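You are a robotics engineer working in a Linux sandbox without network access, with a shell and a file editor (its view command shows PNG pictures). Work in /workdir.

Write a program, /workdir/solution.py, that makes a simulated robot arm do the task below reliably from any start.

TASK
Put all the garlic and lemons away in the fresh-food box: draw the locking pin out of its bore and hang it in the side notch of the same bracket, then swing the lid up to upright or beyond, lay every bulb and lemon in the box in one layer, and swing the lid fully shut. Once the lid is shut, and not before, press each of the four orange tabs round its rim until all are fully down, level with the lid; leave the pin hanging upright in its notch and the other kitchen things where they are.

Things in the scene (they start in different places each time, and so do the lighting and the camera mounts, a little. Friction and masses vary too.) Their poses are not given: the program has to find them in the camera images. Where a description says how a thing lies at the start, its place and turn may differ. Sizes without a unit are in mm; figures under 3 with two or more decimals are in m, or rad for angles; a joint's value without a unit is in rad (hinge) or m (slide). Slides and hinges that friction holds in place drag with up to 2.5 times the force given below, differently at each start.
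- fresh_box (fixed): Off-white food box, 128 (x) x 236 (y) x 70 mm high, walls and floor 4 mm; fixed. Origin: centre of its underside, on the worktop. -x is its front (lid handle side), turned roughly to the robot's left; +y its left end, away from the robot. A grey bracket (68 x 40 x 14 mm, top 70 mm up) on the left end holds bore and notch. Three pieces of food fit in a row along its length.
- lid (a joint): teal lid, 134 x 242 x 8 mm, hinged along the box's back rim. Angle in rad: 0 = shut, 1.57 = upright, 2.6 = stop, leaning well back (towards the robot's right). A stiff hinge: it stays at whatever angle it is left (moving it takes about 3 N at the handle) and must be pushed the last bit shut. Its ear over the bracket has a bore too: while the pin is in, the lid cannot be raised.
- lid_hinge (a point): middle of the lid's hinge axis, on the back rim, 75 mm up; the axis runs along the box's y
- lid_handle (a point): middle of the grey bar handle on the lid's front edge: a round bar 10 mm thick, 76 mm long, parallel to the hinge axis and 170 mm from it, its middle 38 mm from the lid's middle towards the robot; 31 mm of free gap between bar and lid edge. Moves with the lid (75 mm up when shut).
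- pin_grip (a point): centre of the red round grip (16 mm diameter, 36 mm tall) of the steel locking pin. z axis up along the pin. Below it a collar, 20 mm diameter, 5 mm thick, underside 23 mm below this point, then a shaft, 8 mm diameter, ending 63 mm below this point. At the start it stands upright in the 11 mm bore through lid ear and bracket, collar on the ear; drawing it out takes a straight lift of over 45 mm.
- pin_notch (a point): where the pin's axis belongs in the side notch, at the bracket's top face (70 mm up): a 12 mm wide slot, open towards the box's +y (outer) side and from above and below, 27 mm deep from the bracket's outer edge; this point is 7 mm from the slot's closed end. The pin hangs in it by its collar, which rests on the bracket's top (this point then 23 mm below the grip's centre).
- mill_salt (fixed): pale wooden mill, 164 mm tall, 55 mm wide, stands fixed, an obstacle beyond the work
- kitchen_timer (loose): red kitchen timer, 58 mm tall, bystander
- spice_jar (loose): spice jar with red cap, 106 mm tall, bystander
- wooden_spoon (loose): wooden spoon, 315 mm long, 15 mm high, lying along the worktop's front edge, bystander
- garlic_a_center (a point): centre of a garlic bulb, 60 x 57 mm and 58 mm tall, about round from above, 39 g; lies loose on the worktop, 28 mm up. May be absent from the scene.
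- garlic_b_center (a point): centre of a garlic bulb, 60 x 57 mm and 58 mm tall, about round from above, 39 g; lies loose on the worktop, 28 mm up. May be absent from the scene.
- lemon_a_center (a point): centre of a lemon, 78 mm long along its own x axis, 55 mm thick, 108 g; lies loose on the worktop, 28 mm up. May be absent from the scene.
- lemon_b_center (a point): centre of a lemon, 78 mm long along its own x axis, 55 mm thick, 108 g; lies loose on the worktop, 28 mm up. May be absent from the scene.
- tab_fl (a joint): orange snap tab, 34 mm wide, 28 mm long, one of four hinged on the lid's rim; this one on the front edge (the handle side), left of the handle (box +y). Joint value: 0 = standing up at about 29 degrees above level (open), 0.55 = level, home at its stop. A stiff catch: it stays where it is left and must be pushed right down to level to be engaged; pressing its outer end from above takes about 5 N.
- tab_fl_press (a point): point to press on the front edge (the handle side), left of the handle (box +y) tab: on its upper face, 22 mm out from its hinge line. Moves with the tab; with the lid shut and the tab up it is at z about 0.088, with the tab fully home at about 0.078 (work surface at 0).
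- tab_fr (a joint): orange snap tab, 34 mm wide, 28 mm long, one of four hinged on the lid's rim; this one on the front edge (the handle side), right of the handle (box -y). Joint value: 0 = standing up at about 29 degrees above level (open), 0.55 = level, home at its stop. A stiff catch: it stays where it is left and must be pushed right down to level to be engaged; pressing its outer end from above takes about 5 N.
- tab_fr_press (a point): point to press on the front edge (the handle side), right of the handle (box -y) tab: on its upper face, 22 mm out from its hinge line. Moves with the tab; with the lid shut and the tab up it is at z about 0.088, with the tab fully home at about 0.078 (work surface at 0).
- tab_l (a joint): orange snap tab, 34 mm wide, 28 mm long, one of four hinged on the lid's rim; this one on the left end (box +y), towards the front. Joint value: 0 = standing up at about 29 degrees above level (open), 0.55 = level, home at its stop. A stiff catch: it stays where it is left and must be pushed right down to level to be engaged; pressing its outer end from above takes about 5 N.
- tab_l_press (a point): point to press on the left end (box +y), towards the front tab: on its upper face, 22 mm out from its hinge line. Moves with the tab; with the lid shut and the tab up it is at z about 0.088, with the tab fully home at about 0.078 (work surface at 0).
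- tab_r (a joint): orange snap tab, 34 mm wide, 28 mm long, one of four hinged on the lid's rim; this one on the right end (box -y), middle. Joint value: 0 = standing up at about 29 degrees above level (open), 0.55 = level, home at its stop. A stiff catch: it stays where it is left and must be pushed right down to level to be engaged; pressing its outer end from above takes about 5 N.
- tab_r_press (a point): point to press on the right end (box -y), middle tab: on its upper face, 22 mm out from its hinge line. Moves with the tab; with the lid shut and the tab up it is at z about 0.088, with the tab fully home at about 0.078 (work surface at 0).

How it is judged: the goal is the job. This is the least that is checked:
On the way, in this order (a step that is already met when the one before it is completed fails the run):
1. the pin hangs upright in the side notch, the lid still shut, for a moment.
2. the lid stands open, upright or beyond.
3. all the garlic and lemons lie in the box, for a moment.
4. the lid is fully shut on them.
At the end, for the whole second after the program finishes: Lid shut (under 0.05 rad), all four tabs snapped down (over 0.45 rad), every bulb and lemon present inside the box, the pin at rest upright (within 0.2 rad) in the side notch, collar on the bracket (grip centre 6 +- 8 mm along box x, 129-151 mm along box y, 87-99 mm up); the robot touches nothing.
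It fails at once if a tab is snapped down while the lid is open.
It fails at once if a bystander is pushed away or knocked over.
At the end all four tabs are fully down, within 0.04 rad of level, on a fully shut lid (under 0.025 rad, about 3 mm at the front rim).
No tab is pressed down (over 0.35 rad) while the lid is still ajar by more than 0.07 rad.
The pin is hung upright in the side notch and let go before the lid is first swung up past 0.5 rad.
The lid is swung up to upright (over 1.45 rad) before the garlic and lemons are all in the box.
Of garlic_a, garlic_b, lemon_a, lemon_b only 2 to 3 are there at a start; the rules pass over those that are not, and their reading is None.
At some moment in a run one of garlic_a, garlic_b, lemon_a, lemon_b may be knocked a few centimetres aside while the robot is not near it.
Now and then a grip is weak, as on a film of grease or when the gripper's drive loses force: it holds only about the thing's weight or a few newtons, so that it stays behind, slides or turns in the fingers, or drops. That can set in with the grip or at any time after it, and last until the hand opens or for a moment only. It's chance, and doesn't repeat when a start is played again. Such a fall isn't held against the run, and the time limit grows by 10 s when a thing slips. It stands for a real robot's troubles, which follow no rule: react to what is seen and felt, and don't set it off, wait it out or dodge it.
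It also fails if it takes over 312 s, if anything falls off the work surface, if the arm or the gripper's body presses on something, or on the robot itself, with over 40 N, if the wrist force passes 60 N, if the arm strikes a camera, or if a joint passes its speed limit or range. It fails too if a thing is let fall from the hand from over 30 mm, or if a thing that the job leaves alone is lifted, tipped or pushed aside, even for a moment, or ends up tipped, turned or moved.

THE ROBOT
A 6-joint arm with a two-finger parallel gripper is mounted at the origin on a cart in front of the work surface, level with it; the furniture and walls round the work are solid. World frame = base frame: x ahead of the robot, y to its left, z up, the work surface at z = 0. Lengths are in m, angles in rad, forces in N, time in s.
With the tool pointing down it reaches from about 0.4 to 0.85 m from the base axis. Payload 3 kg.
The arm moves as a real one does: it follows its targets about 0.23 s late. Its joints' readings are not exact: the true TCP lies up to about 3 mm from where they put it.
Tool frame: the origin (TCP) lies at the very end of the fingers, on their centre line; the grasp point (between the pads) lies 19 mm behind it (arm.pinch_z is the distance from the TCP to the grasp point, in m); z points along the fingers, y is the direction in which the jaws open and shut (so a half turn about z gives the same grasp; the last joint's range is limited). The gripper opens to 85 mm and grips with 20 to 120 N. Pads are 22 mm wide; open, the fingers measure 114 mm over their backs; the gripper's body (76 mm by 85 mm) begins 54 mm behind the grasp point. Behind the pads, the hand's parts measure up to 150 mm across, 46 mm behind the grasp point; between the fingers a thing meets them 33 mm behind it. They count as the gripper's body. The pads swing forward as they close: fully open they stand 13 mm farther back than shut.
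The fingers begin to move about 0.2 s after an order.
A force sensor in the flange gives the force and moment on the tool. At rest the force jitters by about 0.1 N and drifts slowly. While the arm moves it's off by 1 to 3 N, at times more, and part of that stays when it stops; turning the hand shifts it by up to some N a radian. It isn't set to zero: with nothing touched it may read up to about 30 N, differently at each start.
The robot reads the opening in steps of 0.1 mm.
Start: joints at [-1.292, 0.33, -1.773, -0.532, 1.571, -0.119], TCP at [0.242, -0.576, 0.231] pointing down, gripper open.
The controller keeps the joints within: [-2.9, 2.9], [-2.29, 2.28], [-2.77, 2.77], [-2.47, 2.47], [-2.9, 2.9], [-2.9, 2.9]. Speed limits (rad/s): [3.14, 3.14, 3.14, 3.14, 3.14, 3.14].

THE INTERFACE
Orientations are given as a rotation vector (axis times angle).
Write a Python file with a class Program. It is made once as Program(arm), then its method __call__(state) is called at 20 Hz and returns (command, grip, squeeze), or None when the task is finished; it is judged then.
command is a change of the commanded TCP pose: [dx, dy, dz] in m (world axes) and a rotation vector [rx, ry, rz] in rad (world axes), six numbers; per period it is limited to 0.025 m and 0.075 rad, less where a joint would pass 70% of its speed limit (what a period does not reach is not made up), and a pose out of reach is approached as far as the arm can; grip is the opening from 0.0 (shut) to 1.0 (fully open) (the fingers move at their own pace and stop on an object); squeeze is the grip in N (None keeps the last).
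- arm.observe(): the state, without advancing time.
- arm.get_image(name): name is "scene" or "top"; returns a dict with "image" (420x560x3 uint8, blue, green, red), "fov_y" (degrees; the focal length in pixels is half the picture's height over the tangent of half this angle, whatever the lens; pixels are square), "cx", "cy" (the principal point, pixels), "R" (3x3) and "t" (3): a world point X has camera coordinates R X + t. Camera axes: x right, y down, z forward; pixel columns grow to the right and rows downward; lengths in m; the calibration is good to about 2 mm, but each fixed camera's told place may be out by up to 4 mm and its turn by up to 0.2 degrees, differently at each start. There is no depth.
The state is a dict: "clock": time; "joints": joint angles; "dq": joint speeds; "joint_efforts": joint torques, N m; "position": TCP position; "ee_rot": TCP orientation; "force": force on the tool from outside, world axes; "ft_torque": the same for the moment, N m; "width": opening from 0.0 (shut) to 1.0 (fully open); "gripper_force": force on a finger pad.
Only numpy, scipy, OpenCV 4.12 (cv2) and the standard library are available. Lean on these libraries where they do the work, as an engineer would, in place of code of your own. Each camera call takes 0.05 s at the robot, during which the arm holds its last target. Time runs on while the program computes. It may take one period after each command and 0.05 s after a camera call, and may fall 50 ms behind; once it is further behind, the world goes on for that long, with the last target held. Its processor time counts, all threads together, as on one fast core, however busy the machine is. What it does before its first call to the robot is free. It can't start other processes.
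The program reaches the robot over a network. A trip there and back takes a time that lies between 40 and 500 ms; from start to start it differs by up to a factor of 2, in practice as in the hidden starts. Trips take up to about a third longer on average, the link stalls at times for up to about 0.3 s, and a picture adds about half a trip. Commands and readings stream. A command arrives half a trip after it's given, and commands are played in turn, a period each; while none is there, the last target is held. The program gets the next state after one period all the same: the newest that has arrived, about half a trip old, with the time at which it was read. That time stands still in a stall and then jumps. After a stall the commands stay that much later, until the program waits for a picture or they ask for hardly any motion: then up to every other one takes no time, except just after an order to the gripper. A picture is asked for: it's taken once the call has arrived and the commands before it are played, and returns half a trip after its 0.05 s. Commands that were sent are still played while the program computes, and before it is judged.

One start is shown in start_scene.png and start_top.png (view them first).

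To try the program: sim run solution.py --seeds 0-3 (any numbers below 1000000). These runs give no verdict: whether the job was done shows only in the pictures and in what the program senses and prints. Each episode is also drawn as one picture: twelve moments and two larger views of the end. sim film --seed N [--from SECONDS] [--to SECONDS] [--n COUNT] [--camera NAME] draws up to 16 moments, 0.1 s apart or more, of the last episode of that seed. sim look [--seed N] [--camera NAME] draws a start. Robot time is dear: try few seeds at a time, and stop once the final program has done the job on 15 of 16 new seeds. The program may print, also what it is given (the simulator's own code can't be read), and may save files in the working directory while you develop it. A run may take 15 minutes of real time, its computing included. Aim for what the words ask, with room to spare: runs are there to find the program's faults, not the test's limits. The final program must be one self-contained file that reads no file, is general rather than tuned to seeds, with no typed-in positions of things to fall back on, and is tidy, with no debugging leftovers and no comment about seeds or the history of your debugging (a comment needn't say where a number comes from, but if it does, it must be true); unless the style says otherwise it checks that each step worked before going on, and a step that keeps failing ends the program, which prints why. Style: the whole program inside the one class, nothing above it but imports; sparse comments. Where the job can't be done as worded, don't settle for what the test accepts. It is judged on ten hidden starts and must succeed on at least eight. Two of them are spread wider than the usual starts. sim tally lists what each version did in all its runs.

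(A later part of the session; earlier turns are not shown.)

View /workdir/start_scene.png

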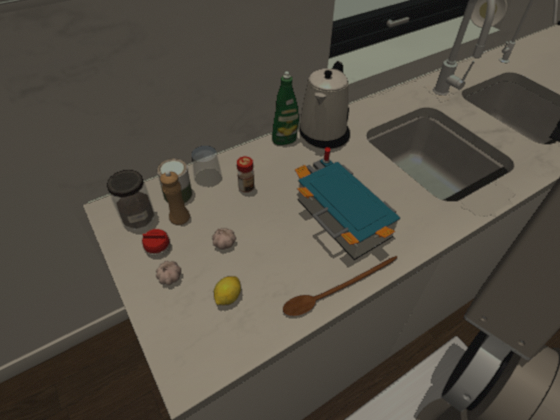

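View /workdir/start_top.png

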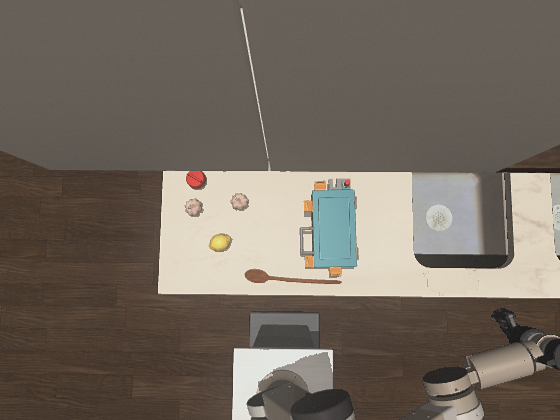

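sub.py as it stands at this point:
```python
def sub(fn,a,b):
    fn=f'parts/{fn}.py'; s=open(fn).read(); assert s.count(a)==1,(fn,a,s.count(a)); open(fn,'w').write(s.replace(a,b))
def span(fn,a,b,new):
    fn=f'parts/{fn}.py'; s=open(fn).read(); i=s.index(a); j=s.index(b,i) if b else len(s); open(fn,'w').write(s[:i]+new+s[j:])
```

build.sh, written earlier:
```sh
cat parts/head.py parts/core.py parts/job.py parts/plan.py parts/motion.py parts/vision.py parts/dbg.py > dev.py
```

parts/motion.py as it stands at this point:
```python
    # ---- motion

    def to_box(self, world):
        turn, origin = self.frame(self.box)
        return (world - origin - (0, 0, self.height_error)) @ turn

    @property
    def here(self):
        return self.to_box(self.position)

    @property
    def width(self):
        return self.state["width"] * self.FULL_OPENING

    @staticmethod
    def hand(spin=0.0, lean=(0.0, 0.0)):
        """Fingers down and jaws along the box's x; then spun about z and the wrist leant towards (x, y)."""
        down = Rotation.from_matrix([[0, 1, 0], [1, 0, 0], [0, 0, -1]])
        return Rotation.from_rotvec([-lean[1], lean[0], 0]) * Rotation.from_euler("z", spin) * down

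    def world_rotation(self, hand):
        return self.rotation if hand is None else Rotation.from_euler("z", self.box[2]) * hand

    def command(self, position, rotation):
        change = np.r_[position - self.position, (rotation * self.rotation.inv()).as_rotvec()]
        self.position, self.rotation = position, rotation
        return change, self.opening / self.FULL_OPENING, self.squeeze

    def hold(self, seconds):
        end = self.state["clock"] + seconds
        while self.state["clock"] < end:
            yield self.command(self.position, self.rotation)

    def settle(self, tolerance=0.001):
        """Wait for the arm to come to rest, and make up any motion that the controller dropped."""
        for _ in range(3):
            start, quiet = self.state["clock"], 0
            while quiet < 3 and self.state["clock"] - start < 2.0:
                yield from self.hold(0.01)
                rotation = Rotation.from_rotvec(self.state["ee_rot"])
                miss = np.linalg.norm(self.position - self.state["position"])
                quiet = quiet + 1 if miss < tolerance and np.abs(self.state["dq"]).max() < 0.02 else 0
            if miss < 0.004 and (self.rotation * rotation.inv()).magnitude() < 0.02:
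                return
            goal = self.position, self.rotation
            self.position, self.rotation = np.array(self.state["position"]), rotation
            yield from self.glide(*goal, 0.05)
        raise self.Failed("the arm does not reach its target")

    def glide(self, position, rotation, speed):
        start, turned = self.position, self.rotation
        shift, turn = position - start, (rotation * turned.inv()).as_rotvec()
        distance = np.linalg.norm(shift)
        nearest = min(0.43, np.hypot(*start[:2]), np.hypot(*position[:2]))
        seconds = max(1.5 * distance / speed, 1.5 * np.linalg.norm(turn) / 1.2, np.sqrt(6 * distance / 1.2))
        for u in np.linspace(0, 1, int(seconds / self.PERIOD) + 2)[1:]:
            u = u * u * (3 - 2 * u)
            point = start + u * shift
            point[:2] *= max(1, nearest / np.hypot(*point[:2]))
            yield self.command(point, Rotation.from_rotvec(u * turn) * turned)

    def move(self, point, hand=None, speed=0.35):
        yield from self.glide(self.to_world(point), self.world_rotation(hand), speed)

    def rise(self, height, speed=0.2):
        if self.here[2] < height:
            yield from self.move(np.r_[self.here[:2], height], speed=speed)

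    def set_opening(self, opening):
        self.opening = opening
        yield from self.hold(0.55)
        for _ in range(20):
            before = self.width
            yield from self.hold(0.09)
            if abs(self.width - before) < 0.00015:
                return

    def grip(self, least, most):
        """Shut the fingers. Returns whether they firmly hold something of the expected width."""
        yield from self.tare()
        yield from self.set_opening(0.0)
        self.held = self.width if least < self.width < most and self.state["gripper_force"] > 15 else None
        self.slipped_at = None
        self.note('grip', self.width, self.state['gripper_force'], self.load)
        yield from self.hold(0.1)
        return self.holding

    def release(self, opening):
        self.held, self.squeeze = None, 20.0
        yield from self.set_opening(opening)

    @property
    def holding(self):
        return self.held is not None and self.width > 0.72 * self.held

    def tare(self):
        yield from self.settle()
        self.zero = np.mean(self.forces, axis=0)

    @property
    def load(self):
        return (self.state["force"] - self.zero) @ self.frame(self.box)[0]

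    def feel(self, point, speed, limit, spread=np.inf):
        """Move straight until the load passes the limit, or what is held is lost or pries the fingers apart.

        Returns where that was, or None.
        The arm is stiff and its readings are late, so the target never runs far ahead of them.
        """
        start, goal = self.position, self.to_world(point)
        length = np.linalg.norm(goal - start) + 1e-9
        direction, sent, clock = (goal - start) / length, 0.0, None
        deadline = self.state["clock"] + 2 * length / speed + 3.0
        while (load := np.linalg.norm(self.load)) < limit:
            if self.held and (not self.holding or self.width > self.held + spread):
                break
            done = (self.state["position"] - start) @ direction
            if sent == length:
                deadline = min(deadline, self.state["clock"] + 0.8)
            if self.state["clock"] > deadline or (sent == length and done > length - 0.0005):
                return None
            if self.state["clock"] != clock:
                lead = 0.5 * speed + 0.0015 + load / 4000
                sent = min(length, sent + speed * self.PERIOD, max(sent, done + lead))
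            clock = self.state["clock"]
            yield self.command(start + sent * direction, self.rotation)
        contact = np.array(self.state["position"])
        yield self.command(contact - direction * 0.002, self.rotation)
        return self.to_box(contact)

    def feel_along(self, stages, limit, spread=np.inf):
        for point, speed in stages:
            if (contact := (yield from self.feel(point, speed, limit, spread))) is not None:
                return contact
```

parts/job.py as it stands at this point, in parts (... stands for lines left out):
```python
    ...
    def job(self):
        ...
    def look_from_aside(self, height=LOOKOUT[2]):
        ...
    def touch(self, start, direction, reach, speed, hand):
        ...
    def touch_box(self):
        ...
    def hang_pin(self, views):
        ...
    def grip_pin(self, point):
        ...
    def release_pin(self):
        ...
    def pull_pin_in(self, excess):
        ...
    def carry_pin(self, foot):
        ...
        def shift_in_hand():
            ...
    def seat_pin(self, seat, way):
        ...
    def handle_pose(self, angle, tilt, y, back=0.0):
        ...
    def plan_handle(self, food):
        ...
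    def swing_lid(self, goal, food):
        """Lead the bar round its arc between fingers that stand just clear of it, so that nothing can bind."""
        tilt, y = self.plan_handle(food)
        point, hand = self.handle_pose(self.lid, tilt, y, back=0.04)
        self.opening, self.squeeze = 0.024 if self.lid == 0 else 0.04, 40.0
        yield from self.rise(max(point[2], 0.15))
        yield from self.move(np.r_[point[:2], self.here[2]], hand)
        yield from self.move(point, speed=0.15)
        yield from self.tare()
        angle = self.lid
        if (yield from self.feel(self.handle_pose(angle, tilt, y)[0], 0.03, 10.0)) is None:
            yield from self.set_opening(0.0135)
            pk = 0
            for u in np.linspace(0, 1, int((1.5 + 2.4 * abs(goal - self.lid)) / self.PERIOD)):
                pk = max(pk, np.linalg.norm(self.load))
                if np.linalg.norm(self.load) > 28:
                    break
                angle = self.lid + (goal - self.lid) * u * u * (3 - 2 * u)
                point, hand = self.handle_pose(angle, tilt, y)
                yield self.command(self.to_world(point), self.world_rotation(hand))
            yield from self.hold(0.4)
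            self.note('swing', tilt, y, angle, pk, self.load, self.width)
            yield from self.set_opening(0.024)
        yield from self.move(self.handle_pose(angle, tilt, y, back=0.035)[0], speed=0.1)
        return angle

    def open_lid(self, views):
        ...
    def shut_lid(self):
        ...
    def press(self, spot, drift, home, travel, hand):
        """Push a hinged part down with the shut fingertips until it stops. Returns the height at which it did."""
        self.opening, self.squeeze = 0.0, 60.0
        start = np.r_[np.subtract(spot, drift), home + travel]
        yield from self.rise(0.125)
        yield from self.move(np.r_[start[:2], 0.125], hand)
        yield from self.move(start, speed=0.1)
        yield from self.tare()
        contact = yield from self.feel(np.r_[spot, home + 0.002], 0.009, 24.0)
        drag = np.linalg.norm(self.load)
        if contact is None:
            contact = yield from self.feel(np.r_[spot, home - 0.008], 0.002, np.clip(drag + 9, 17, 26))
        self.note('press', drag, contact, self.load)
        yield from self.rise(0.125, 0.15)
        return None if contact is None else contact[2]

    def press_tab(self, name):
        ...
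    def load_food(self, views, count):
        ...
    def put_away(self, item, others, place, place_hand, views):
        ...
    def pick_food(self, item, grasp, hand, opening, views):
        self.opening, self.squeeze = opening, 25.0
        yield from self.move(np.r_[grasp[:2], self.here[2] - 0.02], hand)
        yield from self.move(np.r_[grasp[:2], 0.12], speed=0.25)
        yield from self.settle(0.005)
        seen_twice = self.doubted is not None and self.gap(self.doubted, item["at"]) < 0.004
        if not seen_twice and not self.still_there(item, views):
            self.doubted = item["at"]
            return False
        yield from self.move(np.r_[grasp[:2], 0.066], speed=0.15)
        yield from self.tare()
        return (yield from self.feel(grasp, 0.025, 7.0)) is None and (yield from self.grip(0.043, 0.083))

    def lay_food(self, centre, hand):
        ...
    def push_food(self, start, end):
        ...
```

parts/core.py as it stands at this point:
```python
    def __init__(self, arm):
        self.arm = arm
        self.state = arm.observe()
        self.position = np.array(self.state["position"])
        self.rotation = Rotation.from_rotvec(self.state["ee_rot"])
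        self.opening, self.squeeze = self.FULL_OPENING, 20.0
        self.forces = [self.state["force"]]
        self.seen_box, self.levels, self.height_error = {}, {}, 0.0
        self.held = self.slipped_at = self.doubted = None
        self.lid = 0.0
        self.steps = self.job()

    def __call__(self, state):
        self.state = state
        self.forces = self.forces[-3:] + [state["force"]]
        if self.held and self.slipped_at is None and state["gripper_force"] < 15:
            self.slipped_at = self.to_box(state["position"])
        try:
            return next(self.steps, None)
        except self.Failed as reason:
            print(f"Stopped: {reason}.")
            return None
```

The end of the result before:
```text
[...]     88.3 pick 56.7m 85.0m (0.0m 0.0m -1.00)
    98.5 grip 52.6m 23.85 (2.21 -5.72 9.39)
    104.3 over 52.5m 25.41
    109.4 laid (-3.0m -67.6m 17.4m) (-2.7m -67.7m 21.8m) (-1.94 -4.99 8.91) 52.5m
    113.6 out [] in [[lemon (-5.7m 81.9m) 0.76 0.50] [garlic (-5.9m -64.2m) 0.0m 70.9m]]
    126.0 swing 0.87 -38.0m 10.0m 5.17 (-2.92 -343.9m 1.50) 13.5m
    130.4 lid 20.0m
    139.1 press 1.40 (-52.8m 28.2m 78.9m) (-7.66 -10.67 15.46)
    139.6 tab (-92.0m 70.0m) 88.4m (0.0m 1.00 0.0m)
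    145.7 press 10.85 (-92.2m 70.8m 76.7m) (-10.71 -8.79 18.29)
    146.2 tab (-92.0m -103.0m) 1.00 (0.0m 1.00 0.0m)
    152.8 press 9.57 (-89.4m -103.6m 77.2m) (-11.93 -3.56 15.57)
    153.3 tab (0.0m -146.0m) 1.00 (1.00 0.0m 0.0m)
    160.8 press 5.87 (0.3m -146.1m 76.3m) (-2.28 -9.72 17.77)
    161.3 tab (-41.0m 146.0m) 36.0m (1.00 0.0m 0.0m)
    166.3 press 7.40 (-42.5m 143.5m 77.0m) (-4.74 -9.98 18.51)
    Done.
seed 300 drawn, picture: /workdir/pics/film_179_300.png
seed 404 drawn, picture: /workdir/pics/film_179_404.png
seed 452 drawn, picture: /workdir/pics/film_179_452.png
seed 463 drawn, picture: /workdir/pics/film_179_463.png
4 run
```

```bash
cd /workdir; python3 - <<'E'
from sub import *
sub('motion','def feel(self, point, speed, limit, spread=np.inf):','def feel(self, point, speed, limit, spread=np.inf, weights=1.0):')
sub('motion','np.linalg.norm(self.load)) < limit','np.linalg.norm(self.load * weights)) < limit')
span('job','        contact = yield from self.feel(np.r_[spot, home + 0.002]',"        self.note('press'",'''        # Friction at the fingertips adds sideways force, which says little about the stop.
        upright = (0.35, 0.35, 1.0)
        contact = yield from self.feel(np.r_[spot, home + 0.002], 0.009, 22.0, weights=upright)
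        if contact is None:
            limit = np.clip(self.load[2] + 9, 16, 25)
            contact = yield from self.feel(np.r_[spot, home - 0.008], 0.002, limit, weights=upright)
''')
sub('job',"self.note('press', drag,","self.note('press',")
sub('job','''            pk = 0
''','')
sub('job','''                pk = max(pk, np.linalg.norm(self.load))
''','')
sub('job',"angle, pk,","angle,")
sub('job','''speed=0.1)
        return angle
''','''speed=0.1)
''')
sub('job','''            self.doubted = item["at"]
''','''            print(f"The {item['kind']} is not seen where it was; looking again.")
            self.doubted = item["at"]
''')
sub('motion','''        self.held, self.squeeze = None, 20.0
''','''        if self.held and (self.slipped_at is not None or not self.holding):
            print(f"{self.state['clock']:.0f} s: the grip weakened" + ("." if self.holding else " and was lost."))
        self.held, self.squeeze = None, 20.0
''')
sub('motion','''        self.slipped_at = None
''','''        self.slipped_at = None
        if not self.held:
            print(f"{self.state['clock']:.0f} s: no firm grip.")
''')
sub('core','''        self.lid = 0.0
''','''        self.box, self.zero, self.lid = np.zeros(3), np.zeros(3), 0.0
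        self.tall_things, self.spoon = [], []
''')
E
cat > final.sh <<'E'
cat parts/head.py parts/core.py parts/job.py parts/plan.py parts/motion.py parts/vision.py | grep -v "self.note(" > solution.py
E
sh final.sh; sh build.sh; awk 'length>120{print FILENAME": "FNR": "length}' solution.py; python3 -m pyflakes solution.py; cat solution.py | sed -n 1,330p
```

```bash
cd /workdir; sed -n '331,$p' solution.py | head -c 29000
```

```text
solution.py: 418: 123
solution.py: 484: 122
solution.py: 683: 121
import cv2
import numpy as np
from scipy import ndimage
from scipy.optimize import least_squares
from scipy.spatial.transform import Rotation


class Program:
    """Unpin and open the fresh-food box, load it, shut it and snap its tabs.

    Places are in the box's frame, in metres, unless they are called world.
    """

    CAMERAS = ("top", "scene")
    PERIOD = 0.05
    FULL_OPENING = 0.085
    CELL = 0.002
    LID_HALF = np.array([0.067, 0.121])
    LID_TOP = 0.079
    HINGE = np.array([0.067, 0.0, 0.075])
    HANDLE_RADIUS, HANDLE_Y = 0.170, -0.038
    LID_OPEN = 2.35
    LID_SPOT = np.array([-0.053, 0.028, LID_TOP])
    BORE = np.array([0.040, 0.138, 0.102])
    NOTCH = np.array([0.006, 0.140, 0.093])
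    # Middle of each tab's hinge line, and the way it points.
    TABS = {"front left": ((-0.067, 0.070), (-1, 0)), "front right": ((-0.067, -0.103), (-1, 0)),
            "right": ((0.0, -0.121), (0, -1)), "left": ((-0.041, 0.121), (0, 1))}
    TAB_HOME = 0.0766
    LOOKOUT = np.array([0.20, -0.04, 0.26])
    SLOTS = (0.076, -0.076, 0.0)
    FOOD_DEPTH = 0.015
    FOOD_RADII = {"lemon": (0.039, 0.0275), "garlic": (0.030, 0.030)}

    class Failed(Exception):
        pass

    def __init__(self, arm):
        self.arm = arm
        self.state = arm.observe()
        self.position = np.array(self.state["position"])
        self.rotation = Rotation.from_rotvec(self.state["ee_rot"])
        self.opening, self.squeeze = self.FULL_OPENING, 20.0
        self.forces = [self.state["force"]]
        self.seen_box, self.levels, self.height_error = {}, {}, 0.0
        self.held = self.slipped_at = self.doubted = None
        self.box, self.zero, self.lid = np.zeros(3), np.zeros(3), 0.0
        self.tall_things, self.spoon = [], []
        self.steps = self.job()

    def __call__(self, state):
        self.state = state
        self.forces = self.forces[-3:] + [state["force"]]
        if self.held and self.slipped_at is None and state["gripper_force"] < 15:
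            self.slipped_at = self.to_box(state["position"])
        try:
            return next(self.steps, None)
        except self.Failed as reason:
            print(f"Stopped: {reason}.")
            return None

    # ---- the job

    def job(self):
        views = self.look()
        self.find_box(views)
        self.find_bystanders(views)
        count = len(self.food_outside(views))
        yield from self.touch_box()
        views = yield from self.hang_pin(views)
        views = yield from self.open_lid(views)
        yield from self.load_food(views, count)
        yield from self.shut_lid()
        for name in self.TABS:
            yield from self.press_tab(name)
        if self.pin_offset((yield from self.look_from_aside()), self.NOTCH) is None:
            raise self.Failed("the pin no longer hangs in its notch")
        print("Done.")

    def look_from_aside(self, height=LOOKOUT[2]):
        yield from self.rise(height, 0.3)
        yield from self.move(np.r_[self.LOOKOUT[:2], height], self.hand())
        yield from self.settle(0.003)
        return self.look()

    def touch(self, start, direction, reach, speed, hand):
        """Find a surface with the shut fingertips."""
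        above = np.r_[start[:2], 0.105]
        yield from self.rise(above[2])
        yield from self.move(above, hand)
        yield from self.move(start, speed=0.06)
        yield from self.tare()
        contact = yield from self.feel(start + reach * np.array(direction), speed, 4.0)
        if contact is None:
            raise self.Failed("the lid is not where the cameras put it")
        return contact

    def touch_box(self):
        """Correct the cameras' pose of the box by touching the lid's top, front and right end."""
        self.opening, self.squeeze = 0.0, 60.0
        yield from self.move(np.r_[self.LID_SPOT[:2], 0.13], self.hand(np.pi / 2))
        yield from self.settle(0.0015)
        yield from self.hold(0.7)
        self.position = np.array(self.state["position"])
        top = yield from self.touch(self.LID_SPOT + (0.01, 0, 0.0055), (0, 0, -1), 0.012, 0.002, None)
        self.height_error = top[2] - self.LID_TOP
        depth, reach = self.LID_TOP - 0.007, self.LID_HALF + 0.011
        front = yield from self.touch(np.array([-reach[0] - 0.013, 0.028, depth]), (1, 0, 0), 0.026, 0.005, None)
        yield from self.move(self.here - (0.004, 0, 0))
        self.box[:2] = self.to_world([front[0] + reach[0], 0, 0])[:2]
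        end = yield from self.touch(np.array([0.048, -reach[1] - 0.013, depth]), (0, 1, 0), 0.026, 0.005, self.hand())
        yield from self.move(self.here - (0, 0.004, 0))
        self.box[:2] = self.to_world([0, end[1] + reach[1], 0])[:2]

    # ---- the pin

    def hang_pin(self, views):
        tolerance = 0.005
        for _ in range(5):
            offset = self.pin_offset(views, self.NOTCH)
            if offset is None and self.pin_offset(views, self.BORE) is None:
                raise self.Failed("the pin stands neither in its bore nor in the notch")
            if offset is None:
                yield from self.carry_pin(self.pin_foot(views["scene"], self.BORE))
            elif offset > tolerance:
                yield from self.pull_pin_in(offset)
                tolerance = 0.010
            else:
                return views
            views = yield from self.look_from_aside(0.15)
        raise self.Failed("the pin cannot be brought to the notch")

    def grip_pin(self, point):
        self.opening, self.squeeze = 0.032, 25.0
        yield from self.rise(0.135)
        yield from self.move(np.r_[point[:2], 0.135], self.hand())
        yield from self.tare()
        return (yield from self.feel(point, 0.03, 8.0)) is None and (yield from self.grip(0.0135, 0.017))

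    def release_pin(self):
        yield from self.release(0.026)
        yield from self.rise(0.135, 0.08)

    def pull_pin_in(self, excess):
        """Bring a pin that hangs near the notch's mouth further in."""
        if (yield from self.grip_pin(self.NOTCH + (0, excess, -0.008))):
            yield from self.rise(self.here[2] + 0.004, 0.02)
            yield from self.tare()
            yield from self.feel_along([(self.NOTCH - (0, 0, 0.004), 0.006), (self.NOTCH - (0, 0, 0.011), 0.003)], 6.0)
        yield from self.release_pin()

    def carry_pin(self, foot):
        """Draw the pin and hang it in the notch; if it slips on the way out, put it back in its bore."""
        low = np.array([0, 0, -0.010])
        bore, notch = self.BORE + low, self.NOTCH + low
        above = bore + (0, 0, 0.048)

        def shift_in_hand():
            shift = self.pin_foot(self.picture("scene"), self.to_box(self.state["position"]) - low) - foot
            return np.abs(shift)

        if (yield from self.grip_pin(bore)):
            yield from self.feel(above, 0.03, 20.0)
            yield from self.tare()
            free = self.holding and self.slipped_at is None and not shift_in_hand()[1] > 0.005
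            if free:
                snag = yield from self.feel(above - (0.018, 0, 0), 0.025, 6.0)
                free = snag is None and (self.slipped_at is None or self.slipped_at[0] < bore[0] - 0.010)
            if free:
                yield from self.feel(notch + (0, 0, 0.05), 0.02, 6.0)
                yield from self.tare()
                free = not shift_in_hand()[0] > 0.009
            if not (free and (yield from self.seat_pin(notch, -1))) and self.holding:
                yield from self.rise(above[2], 0.03)
                yield from self.move(above, speed=0.03)
                yield from self.seat_pin(bore, 1)
        yield from self.release_pin()

    def seat_pin(self, seat, way):
        """Lower the pin into a hole, on to its collar. A tip that lags behind is sought further along `way`."""
        for along, outwards in ((0, 0), (0.003, 0), (0.006, 0.001), (-0.003, 0.001), (0, 0.006)):
            spot = seat + (way * along, outwards, 0)
            if not self.holding:
                return False
            yield from self.move(np.r_[spot[:2], self.here[2]], speed=0.02)
            yield from self.tare()
            stages = [(0.035, 0.006), (0.004, 0.010), (-0.003, 0.003)]
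            contact = yield from self.feel_along([(spot + (0, 0, up), speed) for up, speed in stages], 6.0, 0.0035)
            if contact is None or contact[2] < seat[2] + 0.028:
                return True
            yield from self.rise(contact[2] + 0.006, 0.03)
        return False

    # ---- the lid

    def handle_pose(self, angle, tilt, y, back=0.0):
        """Where the hand has the bar between its pads. It leans to the front by `tilt` when the lid is shut."""
        hand = self.hand(0, (np.interp(angle, [0, self.LID_OPEN], [-tilt, 0.4]), 0))
        return self.on_lid(angle, self.HANDLE_RADIUS, y) + hand.apply([0, 0, 0.016 - back]), hand

    def plan_handle(self, food):
        options = [(tilt, self.HANDLE_Y + shift) for tilt in (0.87, 0.75, 0.62) for shift in (0, -0.012, 0.012)]
        room = []
        for tilt, y in options:
            poses = [self.handle_pose(angle, tilt, y, back) for angle, back in ((0, 0), (0, 0.04), (0.3, 0), (0.6, 0))]
            points = np.array([self.hand_points(hand, point, 0, 0.024) for point, hand in poses])
            room.append(min(self.clearance(points, self.tall_things, food).min(), 0.01)
                        + 0.02 * tilt - 0.1 * abs(y - self.HANDLE_Y))
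        return options[np.argmax(room)]

    def swing_lid(self, goal, food):
        """Lead the bar round its arc between fingers that stand just clear of it, so that nothing can bind."""
        tilt, y = self.plan_handle(food)
        point, hand = self.handle_pose(self.lid, tilt, y, back=0.04)
        self.opening, self.squeeze = 0.024 if self.lid == 0 else 0.04, 40.0
        yield from self.rise(max(point[2], 0.15))
        yield from self.move(np.r_[point[:2], self.here[2]], hand)
        yield from self.move(point, speed=0.15)
        yield from self.tare()
        angle = self.lid
        if (yield from self.feel(self.handle_pose(angle, tilt, y)[0], 0.03, 10.0)) is None:
            yield from self.set_opening(0.0135)
            for u in np.linspace(0, 1, int((1.5 + 2.4 * abs(goal - self.lid)) / self.PERIOD)):
                if np.linalg.norm(self.load) > 28:
                    break
                angle = self.lid + (goal - self.lid) * u * u * (3 - 2 * u)
                point, hand = self.handle_pose(angle, tilt, y)
                yield self.command(self.to_world(point), self.world_rotation(hand))
            yield from self.hold(0.4)
            yield from self.set_opening(0.024)
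        yield from self.move(self.handle_pose(angle, tilt, y, back=0.035)[0], speed=0.1)

    def open_lid(self, views):
        for _ in range(4):
            yield from self.swing_lid(self.LID_OPEN, self.food_outside(views))
            views = yield from self.look_from_aside()
            self.lid = self.lid_angle(views)
            if self.lid > 2.1:
                return views
            if self.lid < 0.07:
                self.lid = 0.0
        raise self.Failed("the lid does not open")

    def shut_lid(self):
        for _ in range(4):
            yield from self.swing_lid(0.01, [])
            self.lid = self.lid_angle((yield from self.look_from_aside()))
            if self.lid < 0.16:
                contact = yield from self.press(self.LID_SPOT[:2], (0, 0), self.LID_TOP, 0.024, self.hand(np.pi / 2))
                if contact is not None and contact < self.LID_TOP + 0.001:
                    return
        raise self.Failed("the lid does not shut")

    def press(self, spot, drift, home, travel, hand):
        """Push a hinged part down with the shut fingertips until it stops. Returns the height at which it did."""
        self.opening, self.squeeze = 0.0, 60.0
        start = np.r_[np.subtract(spot, drift), home + travel]
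        yield from self.rise(0.125)
        yield from self.move(np.r_[start[:2], 0.125], hand)
        yield from self.move(start, speed=0.1)
        yield from self.tare()
        # Friction at the fingertips adds sideways force, which says little about the stop.
        upright = (0.35, 0.35, 1.0)
        contact = yield from self.feel(np.r_[spot, home + 0.002], 0.009, 22.0, weights=upright)
        if contact is None:
            limit = np.clip(self.load[2] + 9, 16, 25)
            contact = yield from self.feel(np.r_[spot, home - 0.008], 0.002, limit, weights=upright)
        yield from self.rise(0.125, 0.15)
        return None if contact is None else contact[2]

    def press_tab(self, name):
        spot, way, hand = self.plan_tab(name)
        for _ in range(3):
            contact = yield from self.press(spot, 0.004 * way, self.TAB_HOME, 0.019, hand)
            if contact is not None and -0.0025 < contact - self.TAB_HOME < 0.0011:
                return
        raise self.Failed(f"the {name} tab does not go down")

    # ---- the food

    def load_food(self, views, count):
        for _ in range(10):
            outside, inside = self.food_outside(views), self.food_inside(views)
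            if outside:
                item = min(outside, key=lambda f: (f["kind"] != "lemon", np.linalg.norm(f["at"])))
                place, hand, room = self.plan_place(item["kind"], inside)
                push = self.plan_push(inside) if room < -0.002 else None
                if push:
                    yield from self.push_food(*push)
                else:
                    yield from self.put_away(item, [f for f in outside if f is not item], place, hand, views)
            elif len(inside) >= count:
                return
            views = yield from self.look_from_aside()
        raise self.Failed("not all the food can be found and brought into the box")

    def put_away(self, item, others, place, place_hand, views):
        hand, opening, room = self.plan_pick(item, others)
        if room < 0.001:
            raise self.Failed(f"there is no room for the fingers round the {item['kind']}")
        centre = np.r_[item["at"], 0.028]
        if (yield from self.pick_food(item, centre + hand.apply([0, 0, self.FOOD_DEPTH]), hand, opening, views)):
            if self.width > 0.066:
                # Held by its tips, a lemon is too wide for the box: move it into the open first.
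                yield from self.lay_food(self.plan_clearing(item, others, hand), hand)
            elif not (yield from self.lay_food(place, place_hand)) and self.holding:
                yield from self.lay_food(centre, hand)
        yield from self.release(min(self.width + 0.005, self.FULL_OPENING))
        yield from self.rise(0.07, 0.1)

    def pick_food(self, item, grasp, hand, opening, views):
        self.opening, self.squeeze = opening, 25.0
        yield from self.move(np.r_[grasp[:2], self.here[2] - 0.02], hand)
        yield from self.move(np.r_[grasp[:2], 0.12], speed=0.25)
        yield from self.settle(0.005)
        seen_twice = self.doubted is not None and self.gap(self.doubted, item["at"]) < 0.004
        if not seen_twice and not self.still_there(item, views):
            print(f"The {item['kind']} is not seen where it was; looking again.")
            self.doubted = item["at"]
            return False
        yield from self.move(np.r_[grasp[:2], 0.066], speed=0.15)
        yield from self.tare()
        return (yield from self.feel(grasp, 0.025, 7.0)) is None and (yield from self.grip(0.043, 0.083))

    def lay_food(self, centre, hand):
        """Carry the piece over a place and lower it until it touches. Returns whether it got down."""
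        rest = centre + hand.apply([0, 0, self.FOOD_DEPTH])
        way = np.linspace(self.here[:2], rest[:2], 40)
        height = max([0.105] + [top + 0.035 for spot, radius, top in self.tall_things
                                if self.gap(way, spot).min() < radius + 0.08])
```

```text
        yield from self.rise(height, 0.15)
        yield from self.hold(0.3)
        if self.holding:
            yield from self.move(np.r_[rest[:2], height], hand, 0.25)
            yield from self.move(np.r_[rest[:2], 0.092], speed=0.15)
            yield from self.tare()
        if not self.holding:
            return False
        contact = yield from self.feel_along([(rest + (0, 0, 0.007), 0.02), (rest - (0, 0, 0.004), 0.004)], 6.0)
        return contact is None or contact[2] < rest[2] + 0.016

    def push_food(self, start, end):
        self.opening, self.squeeze = 0.0, 40.0
        yield from self.move(np.r_[start[:2], self.here[2] - 0.02], self.hand(np.pi / 2))
        yield from self.move(np.r_[start[:2], 0.085], speed=0.25)
        yield from self.tare()
        yield from self.feel_along([(start, 0.025), (end, 0.015)], 6.0)
        yield from self.move(self.here + 0.004 * np.sign(start - end) * (0, 1, 0))
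        yield from self.rise(0.07, 0.1)

    # ---- clearances

    @staticmethod
    def hand_outline(opening):
        """Points on the outside of the hand, in the tool's frame."""
        half = opening / 2
        swing = 0.0572 - np.sqrt(0.0575 ** 2 - (half - 0.0055) ** 2)
        finger = [(0, 7, 11), (9, 13, 11), (24, 14, 11), (38, 15, 11), (42, 21, 13.5), (46, 29.5, 13.5), (51, 33, 13.5)]
        rows = [(swing + back / 1000, half + out / 1000, side / 1000) for back, out, side in finger]
        rows += [(0.075, (half + 0.104) / 2, 0.0135), (0.098, 0.069, 0.0135)]
        points = [(across, sign * out, -back) for back, out, side in rows for sign in (-1, 1)
                  for across in (-side, 0, side)]
        points += [(0.042 * np.cos(a), 0.046 * np.sin(a), -back) for back in (0.073, 0.11, 0.15, 0.19, 0.23)
                   for a in np.arange(8) * np.pi / 4]
        return np.array(points)

    @staticmethod
    def corner_gap(sideways, upwards):
        """Signed distance from a solid that one clears by going round it or over it."""
        return np.where((sideways > 0) & (upwards > 0), np.hypot(sideways, upwards), np.maximum(sideways, upwards))

    def clearance(self, points, posts, food):
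        """Least distance of each set of points from upright cylinders and pieces of food."""
        x, y, z = np.moveaxis(points, -1, 0)
        low, high = points.min(axis=(0, 1)) - 0.02, points.max(axis=(0, 1)) + 0.02
        gaps = np.ones(x.shape)
        for spot, radius, height in posts:
            if np.all(spot[:2] + radius > low[:2]) and np.all(spot[:2] - radius < high[:2]):
                gaps = np.minimum(gaps, self.corner_gap(np.hypot(x - spot[0], y - spot[1]) - radius, z - height))
        for item in food:
            long, short = self.FOOD_RADII[item["kind"]]
            along = np.array([np.cos(item["angle"]), np.sin(item["angle"])])
            rise = np.maximum(z - 0.031, 0) ** 2
            for shift, radius in [(0, short)] + [(s, long - 0.018) for s in (-0.018, 0.018) if long > short]:
                spot = item["at"] + shift * along
                gaps = np.minimum(gaps, np.sqrt((x - spot[0]) ** 2 + (y - spot[1]) ** 2 + rise) - radius)
        return gaps.min(axis=1)

    def box_clearance(self, points, inside):
        """Least distance of each set of points from the open box and its lid."""
        x, y, z = np.moveaxis(points, -1, 0)
        beyond = np.maximum(np.abs(x) - 0.060, np.abs(y) - 0.114)
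        walls = self.corner_gap(-beyond if inside else beyond - 0.004, z - 0.070)
        over_lid = (z - 0.081) * -np.cos(self.lid) - np.maximum(x - 0.062, 0) * np.sin(self.lid)
        lid = self.corner_gap(np.maximum(0.062 - x, np.abs(y) - 0.15), over_lid)
        return np.minimum(walls, lid).min(axis=1)

    def hand_points(self, hand, centre, depth, opening):
        return hand.apply(self.hand_outline(opening) + (0, 0, depth)) + centre

    def worktop_clearance(self, points, food):
        """Least distance of each set of points from everything outside the box, the row along the wall included."""
        bracket = [(np.array([x, 0.138]), 0.026, 0.07) for x in (0.0, 0.04)] + [(self.NOTCH, 0.01, 0.112)]
        world_x = points @ self.frame(self.box)[0][0] + self.box[0]
        return np.min([self.clearance(points, self.tall_things + self.spoon + bracket, []),
                       self.clearance(points, [], food) + 0.008,
                       self.box_clearance(points, inside=False),
                       self.corner_gap(0.80 - world_x, points[..., 2] - 0.16).min(axis=1),
                       3 * points[..., 2].min(axis=1)], axis=0)

    def plan_pick(self, item, others):
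        """The hand's turn and opening that keep it clearest of everything round a piece of food."""
        openings = (0.085, 0.077, 0.070)
        if item["kind"] == "lemon":
            grips = [(item["angle"] + np.pi / 2 + off, opening, 0.02 * abs(off))
                     for off in (0, -0.15, 0.15, -0.3, 0.3) for opening in openings] + [(item["angle"], 0.085, 0.021)]
        else:
            grips = [(spin, opening, 0.0005 * np.sin(spin)) for spin in np.arange(12) * np.pi / 12 for opening in openings]
        leans = [(0, 0)] + [(size * np.cos(a), size * np.sin(a)) for size in (0.15, 0.3)
                            for a in np.arange(8) * np.pi / 4]
        centre = np.r_[item["at"], 0.028]
        options = [(self.hand((spin + np.pi / 2) % np.pi - np.pi / 2, lean), opening,
                    cost + 0.02 * np.hypot(*lean) + 0.3 * (self.FULL_OPENING - opening))
                   for spin, opening, cost in grips for lean in leans
                   if lean == (0, 0) or 0.42 < np.hypot(*self.to_world(centre + np.r_[lean, 0] * 0.23)[:2]) < 0.84]
        points = np.array([self.hand_points(hand, centre, self.FOOD_DEPTH, opening) for hand, opening, _ in options])
        room = self.worktop_clearance(points, others)
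        best = np.argmax(np.minimum(room, 0.016) - [cost for _, _, cost in options] - 0.02 * (room < 0.003))
        return options[best][0], options[best][1], room[best]

    def plan_clearing(self, item, others, hand):
        """A place near a hemmed-in piece with room all round it."""
        around = np.column_stack([np.cos(a := np.arange(16) * np.pi / 8), np.sin(a), np.zeros(16)])
        spots = np.r_[item["at"], 0.028] + np.vstack([0.04 * around, 0.07 * around])
        # Only towards the middle of the free worktop, never towards its edges.
        middle = (-0.25, 0)
        spots = spots[self.gap(spots, middle) < max(self.gap(item["at"], middle), 0.08)]
        rings = spots[:, None] + np.vstack([0.06 * around - (0, 0, 0.012), 0.03 * around - (0, 0, 0.018)])
        points = np.concatenate([rings, self.hand_points(hand, spots[:, None], self.FOOD_DEPTH, 0.085)], axis=1)
        return spots[np.argmax(self.worktop_clearance(points, others))]

    def plan_place(self, kind, inside):
        """Where to lay a piece, with what turn of the hand, and the room it has there. The ends are filled first."""
        slots = sorted(self.SLOTS, key=lambda y: -min([0.07] + [abs(f["at"][1] - y) for f in inside]))
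        plans = []
        for slot in slots + [0.038, -0.038]:
            plans.append(self.plan_slot(kind, inside, slot))
            if plans[-1][2] > 0.002:
                break
        return max(plans, key=lambda plan: plan[2])

    def plan_slot(self, kind, inside, slot):
        long, short = self.FOOD_RADII[kind]
        around = np.arange(16) * np.pi / 8
        girth = np.column_stack([long * np.cos(around), short * np.sin(around), np.zeros(16)])
        spots = np.array([(x, y, 0.032) for x in np.arange(-0.018, 0.019, 0.003)
                          for y in slot + np.arange(-0.016, 0.017, 0.004)])
        posts = self.tall_things + [(self.NOTCH, 0.01, 0.112)]
        best = (-np.inf,)
        for spin in np.radians(np.arange(-90, 90, 10)):
            for lean in -np.sign(slot) * np.array([0, 0.12, 0.24] if slot else [0]):
                hand = self.hand(spin, (0, lean))
                fingers = self.hand_points(hand, spots[:, None], self.FOOD_DEPTH, 2 * short + 0.004)
                points = np.concatenate([fingers, hand.apply(girth) + spots[:, None]], axis=1)
                # Loose food gives way; the box does not.
                walls = self.box_clearance(points, inside=True)
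                room = np.minimum(walls, self.clearance(points, posts, inside) + 0.002)
                score = (np.minimum(room, 0.008) + 3 * np.minimum(walls - 0.003, 0) - 0.008 * abs(lean)
                         - 0.2 * np.abs(spots[:, 1] - slot) - 0.02 * np.abs(spots[:, 0]))
                i = np.argmax(score)
                if score[i] > best[0]:
                    best = score[i], spots[i], hand, room[i]
        return best[1:]

    def plan_push(self, inside):
        """Start and end of the fingertips' stroke that frees the longest stretch of the box, or None."""
        strokes = []
        for item in inside:
            x, y = item["at"]
            rest = [f["at"][1] for f in inside if f is not item]
            long, short = self.FOOD_RADII[item["kind"]]
            half = np.hypot(long * np.sin(item["angle"]), short * np.cos(item["angle"]))
            for way in (-1, 1):
                goal = way * min([0.112 - half] + [way * other - 0.034 - half for other in rest if way * (other - y) > 0])
                start = np.array([np.clip(x, -0.035, 0.035), y - way * (half + 0.019), 0.028])
                points = self.hand_points(self.hand(np.pi / 2), start, 0, 0.0)[None]
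                room = min(self.box_clearance(points, inside=True), self.clearance(points, [], inside) + 0.004)
                if way * (goal - y) > 0.008 and room > 0.002:
                    free = np.diff(np.sort([-0.146, 0.146, goal] + rest)).max()
                    strokes.append((free, start, np.array([start[0], goal - way * (half + 0.011), start[2]])))
        return max(strokes, key=lambda stroke: stroke[0])[1:] if strokes else None

    def plan_tab(self, name):
        """The spot on a tab, the way it points, and the hand's turn that keeps clear of the things beside it."""
        hinge, way = np.array(self.TABS[name])
        usual = abs(way[0]) * np.pi / 2
        options = [(hinge + 0.025 * way + shift * way[::-1], self.hand(spin),
                    0.2 * abs(shift) + 0.002 * abs(np.sin(spin - usual)))
                   for shift in (0, -0.008, 0.008) for spin in np.radians(np.arange(-75, 91, 15))]
        points = np.array([self.hand_points(hand, np.r_[spot, self.TAB_HOME], 0, 0.0) for spot, hand, _ in options])
        room = self.clearance(points, self.tall_things + [(self.NOTCH, 0.008, 0.111)], [])
        spot, hand, _ = options[np.argmax(np.minimum(room, 0.012) - [cost for _, _, cost in options])]
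        return spot, way, hand

    # ---- motion

    def to_box(self, world):
        turn, origin = self.frame(self.box)
        return (world - origin - (0, 0, self.height_error)) @ turn

    @property
    def here(self):
        return self.to_box(self.position)

    @property
    def width(self):
        return self.state["width"] * self.FULL_OPENING

    @staticmethod
    def hand(spin=0.0, lean=(0.0, 0.0)):
        """Fingers down and jaws along the box's x; then spun about z and the wrist leant towards (x, y)."""
        down = Rotation.from_matrix([[0, 1, 0], [1, 0, 0], [0, 0, -1]])
        return Rotation.from_rotvec([-lean[1], lean[0], 0]) * Rotation.from_euler("z", spin) * down

    def world_rotation(self, hand):
        return self.rotation if hand is None else Rotation.from_euler("z", self.box[2]) * hand

    def command(self, position, rotation):
        change = np.r_[position - self.position, (rotation * self.rotation.inv()).as_rotvec()]
        self.position, self.rotation = position, rotation
        return change, self.opening / self.FULL_OPENING, self.squeeze

    def hold(self, seconds):
        end = self.state["clock"] + seconds
        while self.state["clock"] < end:
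            yield self.command(self.position, self.rotation)

    def settle(self, tolerance=0.001):
        """Wait for the arm to come to rest, and make up any motion that the controller dropped."""
        for _ in range(3):
            start, quiet = self.state["clock"], 0
            while quiet < 3 and self.state["clock"] - start < 2.0:
                yield from self.hold(0.01)
                rotation = Rotation.from_rotvec(self.state["ee_rot"])
                miss = np.linalg.norm(self.position - self.state["position"])
                quiet = quiet + 1 if miss < tolerance and np.abs(self.state["dq"]).max() < 0.02 else 0
            if miss < 0.004 and (self.rotation * rotation.inv()).magnitude() < 0.02:
                return
            goal = self.position, self.rotation
            self.position, self.rotation = np.array(self.state["position"]), rotation
            yield from self.glide(*goal, 0.05)
        raise self.Failed("the arm does not reach its target")

    def glide(self, position, rotation, speed):
        start, turned = self.position, self.rotation
        shift, turn = position - start, (rotation * turned.inv()).as_rotvec()
        distance = np.linalg.norm(shift)
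        nearest = min(0.43, np.hypot(*start[:2]), np.hypot(*position[:2]))
        seconds = max(1.5 * distance / speed, 1.5 * np.linalg.norm(turn) / 1.2, np.sqrt(6 * distance / 1.2))
        for u in np.linspace(0, 1, int(seconds / self.PERIOD) + 2)[1:]:
            u = u * u * (3 - 2 * u)
            point = start + u * shift
            point[:2] *= max(1, nearest / np.hypot(*point[:2]))
            yield self.command(point, Rotation.from_rotvec(u * turn) * turned)

    def move(self, point, hand=None, speed=0.35):
        yield from self.glide(self.to_world(point), self.world_rotation(hand), speed)

    def rise(self, height, speed=0.2):
        if self.here[2] < height:
            yield from self.move(np.r_[self.here[:2], height], speed=speed)

    def set_opening(self, opening):
        self.opening = opening
        yield from self.hold(0.55)
        for _ in range(20):
            before = self.width
            yield from self.hold(0.09)
            if abs(self.width - before) < 0.00015:
                return

    def grip(self, least, most):
        """Shut the fingers. Returns whether they firmly hold something of the expected width."""
        yield from self.tare()
        yield from self.set_opening(0.0)
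        self.held = self.width if least < self.width < most and self.state["gripper_force"] > 15 else None
        self.slipped_at = None
        if not self.held:
            print(f"{self.state['clock']:.0f} s: no firm grip.")
        yield from self.hold(0.1)
        return self.holding

    def release(self, opening):
        if self.held and (self.slipped_at is not None or not self.holding):
            print(f"{self.state['clock']:.0f} s: the grip weakened" + ("." if self.holding else " and was lost."))
        self.held, self.squeeze = None, 20.0
        yield from self.set_opening(opening)

    @property
    def holding(self):
        return self.held is not None and self.width > 0.72 * self.held

    def tare(self):
        yield from self.settle()
        self.zero = np.mean(self.forces, axis=0)

    @property
    def load(self):
        return (self.state["force"] - self.zero) @ self.frame(self.box)[0]

    def feel(self, point, speed, limit, spread=np.inf, weights=1.0):
        """Move straight until the load passes the limit, or what is held is lost or pries the fingers apart.

        Returns where that was, or None.
        The arm is stiff and its readings are late, so the target never runs far ahead of them.
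        """
        start, goal = self.position, self.to_world(point)
        length = np.linalg.norm(goal - start) + 1e-9
        direction, sent, clock = (goal - start) / length, 0.0, None
        deadline = self.state["clock"] + 2 * length / speed + 3.0
        while (load := np.linalg.norm(self.load * weights)) < limit:
            if self.held and (not self.holding or self.width > self.held + spread):
                break
            done = (self.state["position"] - start) @ direction
            if sent == length:
                deadline = min(deadline, self.state["clock"] + 0.8)
            if self.state["clock"] > deadline or (sent == length and done > length - 0.0005):
                return None
            if self.state["clock"] != clock:
                lead = 0.5 * speed + 0.0015 + load / 4000
                sent = min(length, sent + speed * self.PERIOD, max(sent, done + lead))
            clock = self.state["clock"]
            yield self.command(start + sent * direction, self.rotation)
        contact = np.array(self.state["position"])
        yield self.command(contact - direction * 0.002, self.rotation)
        return self.to_box(contact)

    def feel_along(self, stages, limit, spread=np.inf):
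        for point, speed in stages:
            if (contact := (yield from self.feel(point, speed, limit, spread))) is not None:
                return contact

    # ---- cameras

    @staticmethod
    def frame(pose):
        return Rotation.from_euler("z", pose[2]).as_matrix(), np.array([pose[0], pose[1], 0.0])

    def project(self, view, points):
        turn, origin = self.frame(view["box"])
        cam = np.asarray(points) @ (view["R"] @ turn).T + view["R"] @ origin + view["t"]
        return cam[..., :2] / cam[..., 2:] * view["focal"] + view["centre"]

    def camera_place(self, view):
        turn, origin = self.frame(view["box"])
        return (-view["R"].T @ view["t"] - origin) @ turn

    def back_project(self, view, pixels, height):
        flat = (np.asarray(pixels, float) - view["centre"]) / view["focal"]
        rays = np.insert(flat, 2, 1.0, axis=-1) @ view["R"] @ self.frame(view["box"])[0]
        eye = self.camera_place(view)
        return eye + rays * (height - eye[2]) / rays[..., 2:]

    def sample(self, view, layer, points):
        pixels = self.project(view, points)
        return ndimage.map_coordinates(layer, [pixels[..., 1], pixels[..., 0]], order=1)

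    def picture(self, name):
        """One camera's picture with its colour ratios; each camera has its own pose of the box."""
        view = dict(self.arm.get_image(name), box=self.seen_box.get(name, np.zeros(3)))
        view["focal"] = len(view["image"]) / 2 / np.tan(np.radians(view["fov_y"]) / 2)
        view["centre"] = np.array([view["cx"], view["cy"]])
        blue, green, red = cv2.split(np.log(cv2.GaussianBlur(np.float32(view["image"]), (0, 0), 0.6) + 4))
        view["red"], view["yellow"] = red - green, green - blue
        view["light"], teal = green, np.minimum(blue, green) - red
        if name not in self.levels:
            # The brightest part of the first picture is the worktop, and the most teal is the lid.
            worktop = green > np.percentile(green, 92)
            self.levels[name] = (0.6 * np.median(teal[worktop]) + 0.4 * np.percentile(teal, 99.5),
                                 max(np.median(view["red"][worktop]), 0.08) + 0.06)
        least_teal, least_red = self.levels[name]
        view["teal"] = np.float32(teal > least_teal)
        view["scarlet"] = np.where(view["yellow"] < 0.15 + 0.3 * view["red"], np.exp(red) - np.exp(green + least_red), 0)
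        return view

    def look(self):
        return {name: self.picture(name) for name in self.CAMERAS}

    def grid(self, low, high, height):
        x, y = np.meshgrid(*(np.arange(a, b, self.CELL) for a, b in zip(low, high)), indexing="ij")
        return np.dstack([x, y, np.full_like(x, height)])

    @staticmethod
    def disc(radius):
        return cv2.getStructuringElement(cv2.MORPH_ELLIPSE, (2 * radius + 1,) * 2)

    def blobs(self, mask, opening=0):
        """The connected parts of a mask as index tuples, largest first."""
        labels, _ = ndimage.label(cv2.morphologyEx(np.uint8(mask), cv2.MORPH_OPEN, self.disc(opening)))
        return sorted(ndimage.value_indices(labels, ignore_value=0).values(), key=lambda b: -len(b[0]))

    @staticmethod
    def long_axis(spread):
        axis = np.linalg.eigh(spread)[1][:, 1]
        return (np.arctan2(axis[1], axis[0]) + np.pi / 2) % np.pi - np.pi / 2

    # ---- the box

    def fit_lid(self, view):
        """Refine the view's box pose on the stretches of the shut lid's outline that are free of fittings."""
        image = np.float32(view["image"])
        teal = image[..., :2].min(axis=2) - image[..., 2]
        share = teal / (image[..., 1] + 8)
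        stretches = [(0, 1, -0.11, 0.11), (0, -1, 0.010, 0.042), (0, -1, 0.098, 0.115), (0, -1, -0.062, -0.014),
                     (1, -1, -0.06, -0.026), (1, -1, 0.03, 0.06), (1, 1, -0.012, 0.018)]
        # The colour ratio ignores shadows; the plain difference places the edge more exactly.
        for reach, layer in ((0.022, share), (0.011, share), (0.007, teal)):
            edge, normals, limits = [], [], []
            for axis, sign, start, end in stretches:
                normal = sign * np.eye(3)[axis]
                spots = np.outer(np.arange(start, end, 0.003), np.eye(3)[1 - axis]) + normal * self.LID_HALF[axis]
                side_seen = (self.camera_place(view) - spots[0]) @ normal > 0
                spots[:, 2] = self.LID_TOP - 0.004 * side_seen
                scans = spots[:, None] + np.outer(np.linspace(-reach, reach, 41), normal)
                inner, outer = self.sample(view, share, scans[:, [0, -1]]).T
                scans = scans[inner - outer > 0.15]
                for scan, level in zip(scans, self.sample(view, layer, scans)):
                    level = level - (level[:4].mean() + level[-4:].mean()) / 2
                    if (i := np.argmax(level < 0)) > 0:
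                        edge.append(scan[i] + (scan[i - 1] - scan[i]) * level[i] / (level[i] - level[i - 1]))
                        normals.append(normal)
                        limits.append(self.LID_HALF[axis])
            if len(edge) < 50:
                raise self.Failed("the lid's outline is not clear in the pictures")

            def misfit(change):
                turn, origin = self.frame(change)
                return np.sum((edge - origin) @ turn * normals, axis=1) - limits + change[3]

            change = least_squares(misfit, np.zeros(4), loss="cauchy", f_scale=reach / 10).x
            view["box"] = view["box"] + self.frame(view["box"])[0] @ change[:3]
        return view["box"]

    def find_box(self, views):
        top = views["top"]
        blobs = [b for b in self.blobs(ndimage.binary_closing(top["teal"], iterations=3), 3) if 2000 < len(b[0]) < 4800]
        if not blobs:
            raise self.Failed("no teal lid in sight")
        lid = max(blobs, key=lambda b: -np.median(top["red"][b]))
        lid = self.back_project(top, np.column_stack(lid[::-1]), self.LID_TOP)
        pose = np.r_[lid[:, :2].mean(axis=0), self.long_axis(np.cov(lid[:, :2].T)) - np.pi / 2]
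        for name, view in views.items():
            view["box"] = pose
            self.seen_box[name] = pose = self.fit_lid(view)
        self.box = np.mean(list(self.seen_box.values()), axis=0)
        for pose in self.seen_box.values():
            pose[2] = self.box[2]

    def on_lid(self, angle, radius, y):
        """Points of the lid's mid-plane, by their distance from the hinge."""
        return self.HINGE + np.stack(np.broadcast_arrays(-radius * np.cos(angle), y, radius * np.sin(angle)), -1)

    def lid_angle(self, views):
        """The angle at which the lid's plate covers the teal in both pictures best."""
        angles = np.arange(0, 2.65, 0.02)
        radius, y = np.meshgrid(np.linspace(0.004, 0.130, 22), np.linspace(-0.117, 0.117, 30))
        plates = self.on_lid(angles[:, None, None], radius, y)
        score = 0
        for view in views.values():
            corners = np.float32(self.project(view, plates[:, [0, 0, -1, -1], [0, -1, -1, 0]]))
            areas = np.array([cv2.contourArea(c) for c in corners])
            score = score + (areas + 200) * (self.sample(view, view["teal"], plates).mean(axis=(1, 2)) - 0.4)
        return angles[np.argmax(score)]

    # ---- food and bystanders

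    def colours(self, view, cells, keys=("red", "yellow")):
        """Colour ratios at the given points, as excess over the bare worktop."""
        bare = self.grid((-0.45, -0.12), (-0.12, 0.1), 0)[::5, ::5]
        levels = view.setdefault("bare", {})
        for key in set(keys) - set(levels):
            levels[key] = np.median(self.sample(view, view[key], bare))
        return [self.sample(view, view[key], cells) - levels[key] for key in keys]

    def lemons_in(self, view, cells, red, yellow):
        lemons = []
        for blob in self.blobs((yellow > 0.2) & (yellow - red > 0.14), 5):
            level = np.median(yellow[blob])
            if not 450 < len(blob[0]) < 3000 or np.median(red[blob]) > 0.6 * level:
                continue
            mask = np.zeros(red.shape, bool)
            mask[blob] = True
            points = cells[ndimage.binary_dilation(mask, iterations=3) & (yellow > np.maximum(level / 2, red))]
            ray = self.camera_place(view) - points.mean(axis=0)
            slope = ray[:2] / ray[2]
            stretch = np.sqrt(1 + slope @ slope)
            parts = [points]
            if len(points) / stretch > 1250:
                angle = self.long_axis(np.cov(points[:, :2].T))
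                side = (points - points.mean(axis=0))[:, :2] @ (np.cos(angle), np.sin(angle)) > 0
                parts = [points[side], points[~side]]
            for part in parts:
                # A slanted view stretches the outline along the line of sight.
                spread = np.cov(part[:, :2].T) - np.outer(slope, slope) * 0.0275 ** 2 / 4
                whole = len(part) / stretch > 620
                lemons.append(dict(kind="lemon", at=part[:, :2].mean(axis=0), angle=self.long_axis(spread),
                                   whole=whole, strength=level, sure=whole))
        return lemons

    def garlic_in(self, view, cells, red, yellow):
        """Bulb-sized spots that are pinker than their surroundings."""
        vivid = ndimage.binary_dilation((yellow > 0.16) | (red > 0.32) | (red < -0.15), iterations=2)
        pink = np.float32(np.where(vivid, 0, red))
        soft = cv2.GaussianBlur(pink, (0, 0), 1.5)

        def ring(radius):
            return np.sort([np.roll(soft, (round(radius * np.cos(a)), round(radius * np.sin(a))), (0, 1))
                            for a in np.arange(10) * np.pi / 5], axis=0)

        score = ring(9)[:5].mean(axis=0) - np.maximum(ring(21)[4:8].mean(axis=0), 0)
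        bulbs = []
        for i, j in np.argwhere((score == ndimage.maximum_filter(score, 31)) & (score > 0.03)):
            near = np.s_[max(i - 32, 0):i + 33, max(j - 32, 0):j + 33]
            centre, places = cells[i, j, :2], cells[near][..., :2]
            for _ in range(3):
                distance = np.linalg.norm(places - centre, axis=2)
                inside = np.percentile(pink[near][distance < 0.028], 75)
                outside = np.median(pink[near][(distance > 0.038) & (distance < 0.048)])
                bulb = ndimage.binary_fill_holes((pink[near] > (inside + outside) / 2) & (distance < 0.036))
                if bulb.any():
                    centre = places[bulb].mean(axis=0)
            if bulb.sum() < 350 or (tint := np.median(yellow[near][bulb]) / inside) > 0.6:
                continue
            whole = 480 < bulb.sum() < 780
            # Unlike a shadow, a bulb is creased and redder than the worktop in any light.
            core = cells[near][distance < 0.02]
            creased = self.sample(view, view["light"], core).std() > 0.055
            reddish = 0.115 < np.median(self.sample(view, view["red"], core)) < 0.28
            bulbs.append(dict(kind="garlic", at=centre, angle=0.0, whole=whole, strength=score[i, j],
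                              sure=whole and creased and reddish and score[i, j] > 0.055 and tint < 0.2))
        return bulbs

    def food_in(self, view, low, high):
        cells = self.grid(low, high, 0.028)
        red, yellow = self.colours(view, cells)
        return self.lemons_in(view, cells, red, yellow) + self.garlic_in(view, cells, red, yellow)

    @staticmethod
    def gap(a, b):
        return np.linalg.norm(np.asarray(a)[..., :2] - np.asarray(b)[..., :2], axis=-1)

    def could_be_food(self, views, item):
        at = np.r_[item["at"], 0.028]
        return (np.any(np.abs(item["at"]) > (0.085, 0.14)) and self.to_world(at)[0] < 0.76
                and (item["sure"] or self.colours(views["top"], [at], ["light"])[0][0] > -1.1)
                and all(self.gap(at, spot) > radius + 0.012 for spot, radius, _ in self.tall_things + self.spoon))

    def food_outside(self, views):
        """Food on the worktop: what both cameras see, or one of them beyond doubt."""
        above, aside = ([item for item in self.food_in(views[name], (-0.84, -0.32), (0.14, 0.36))
```

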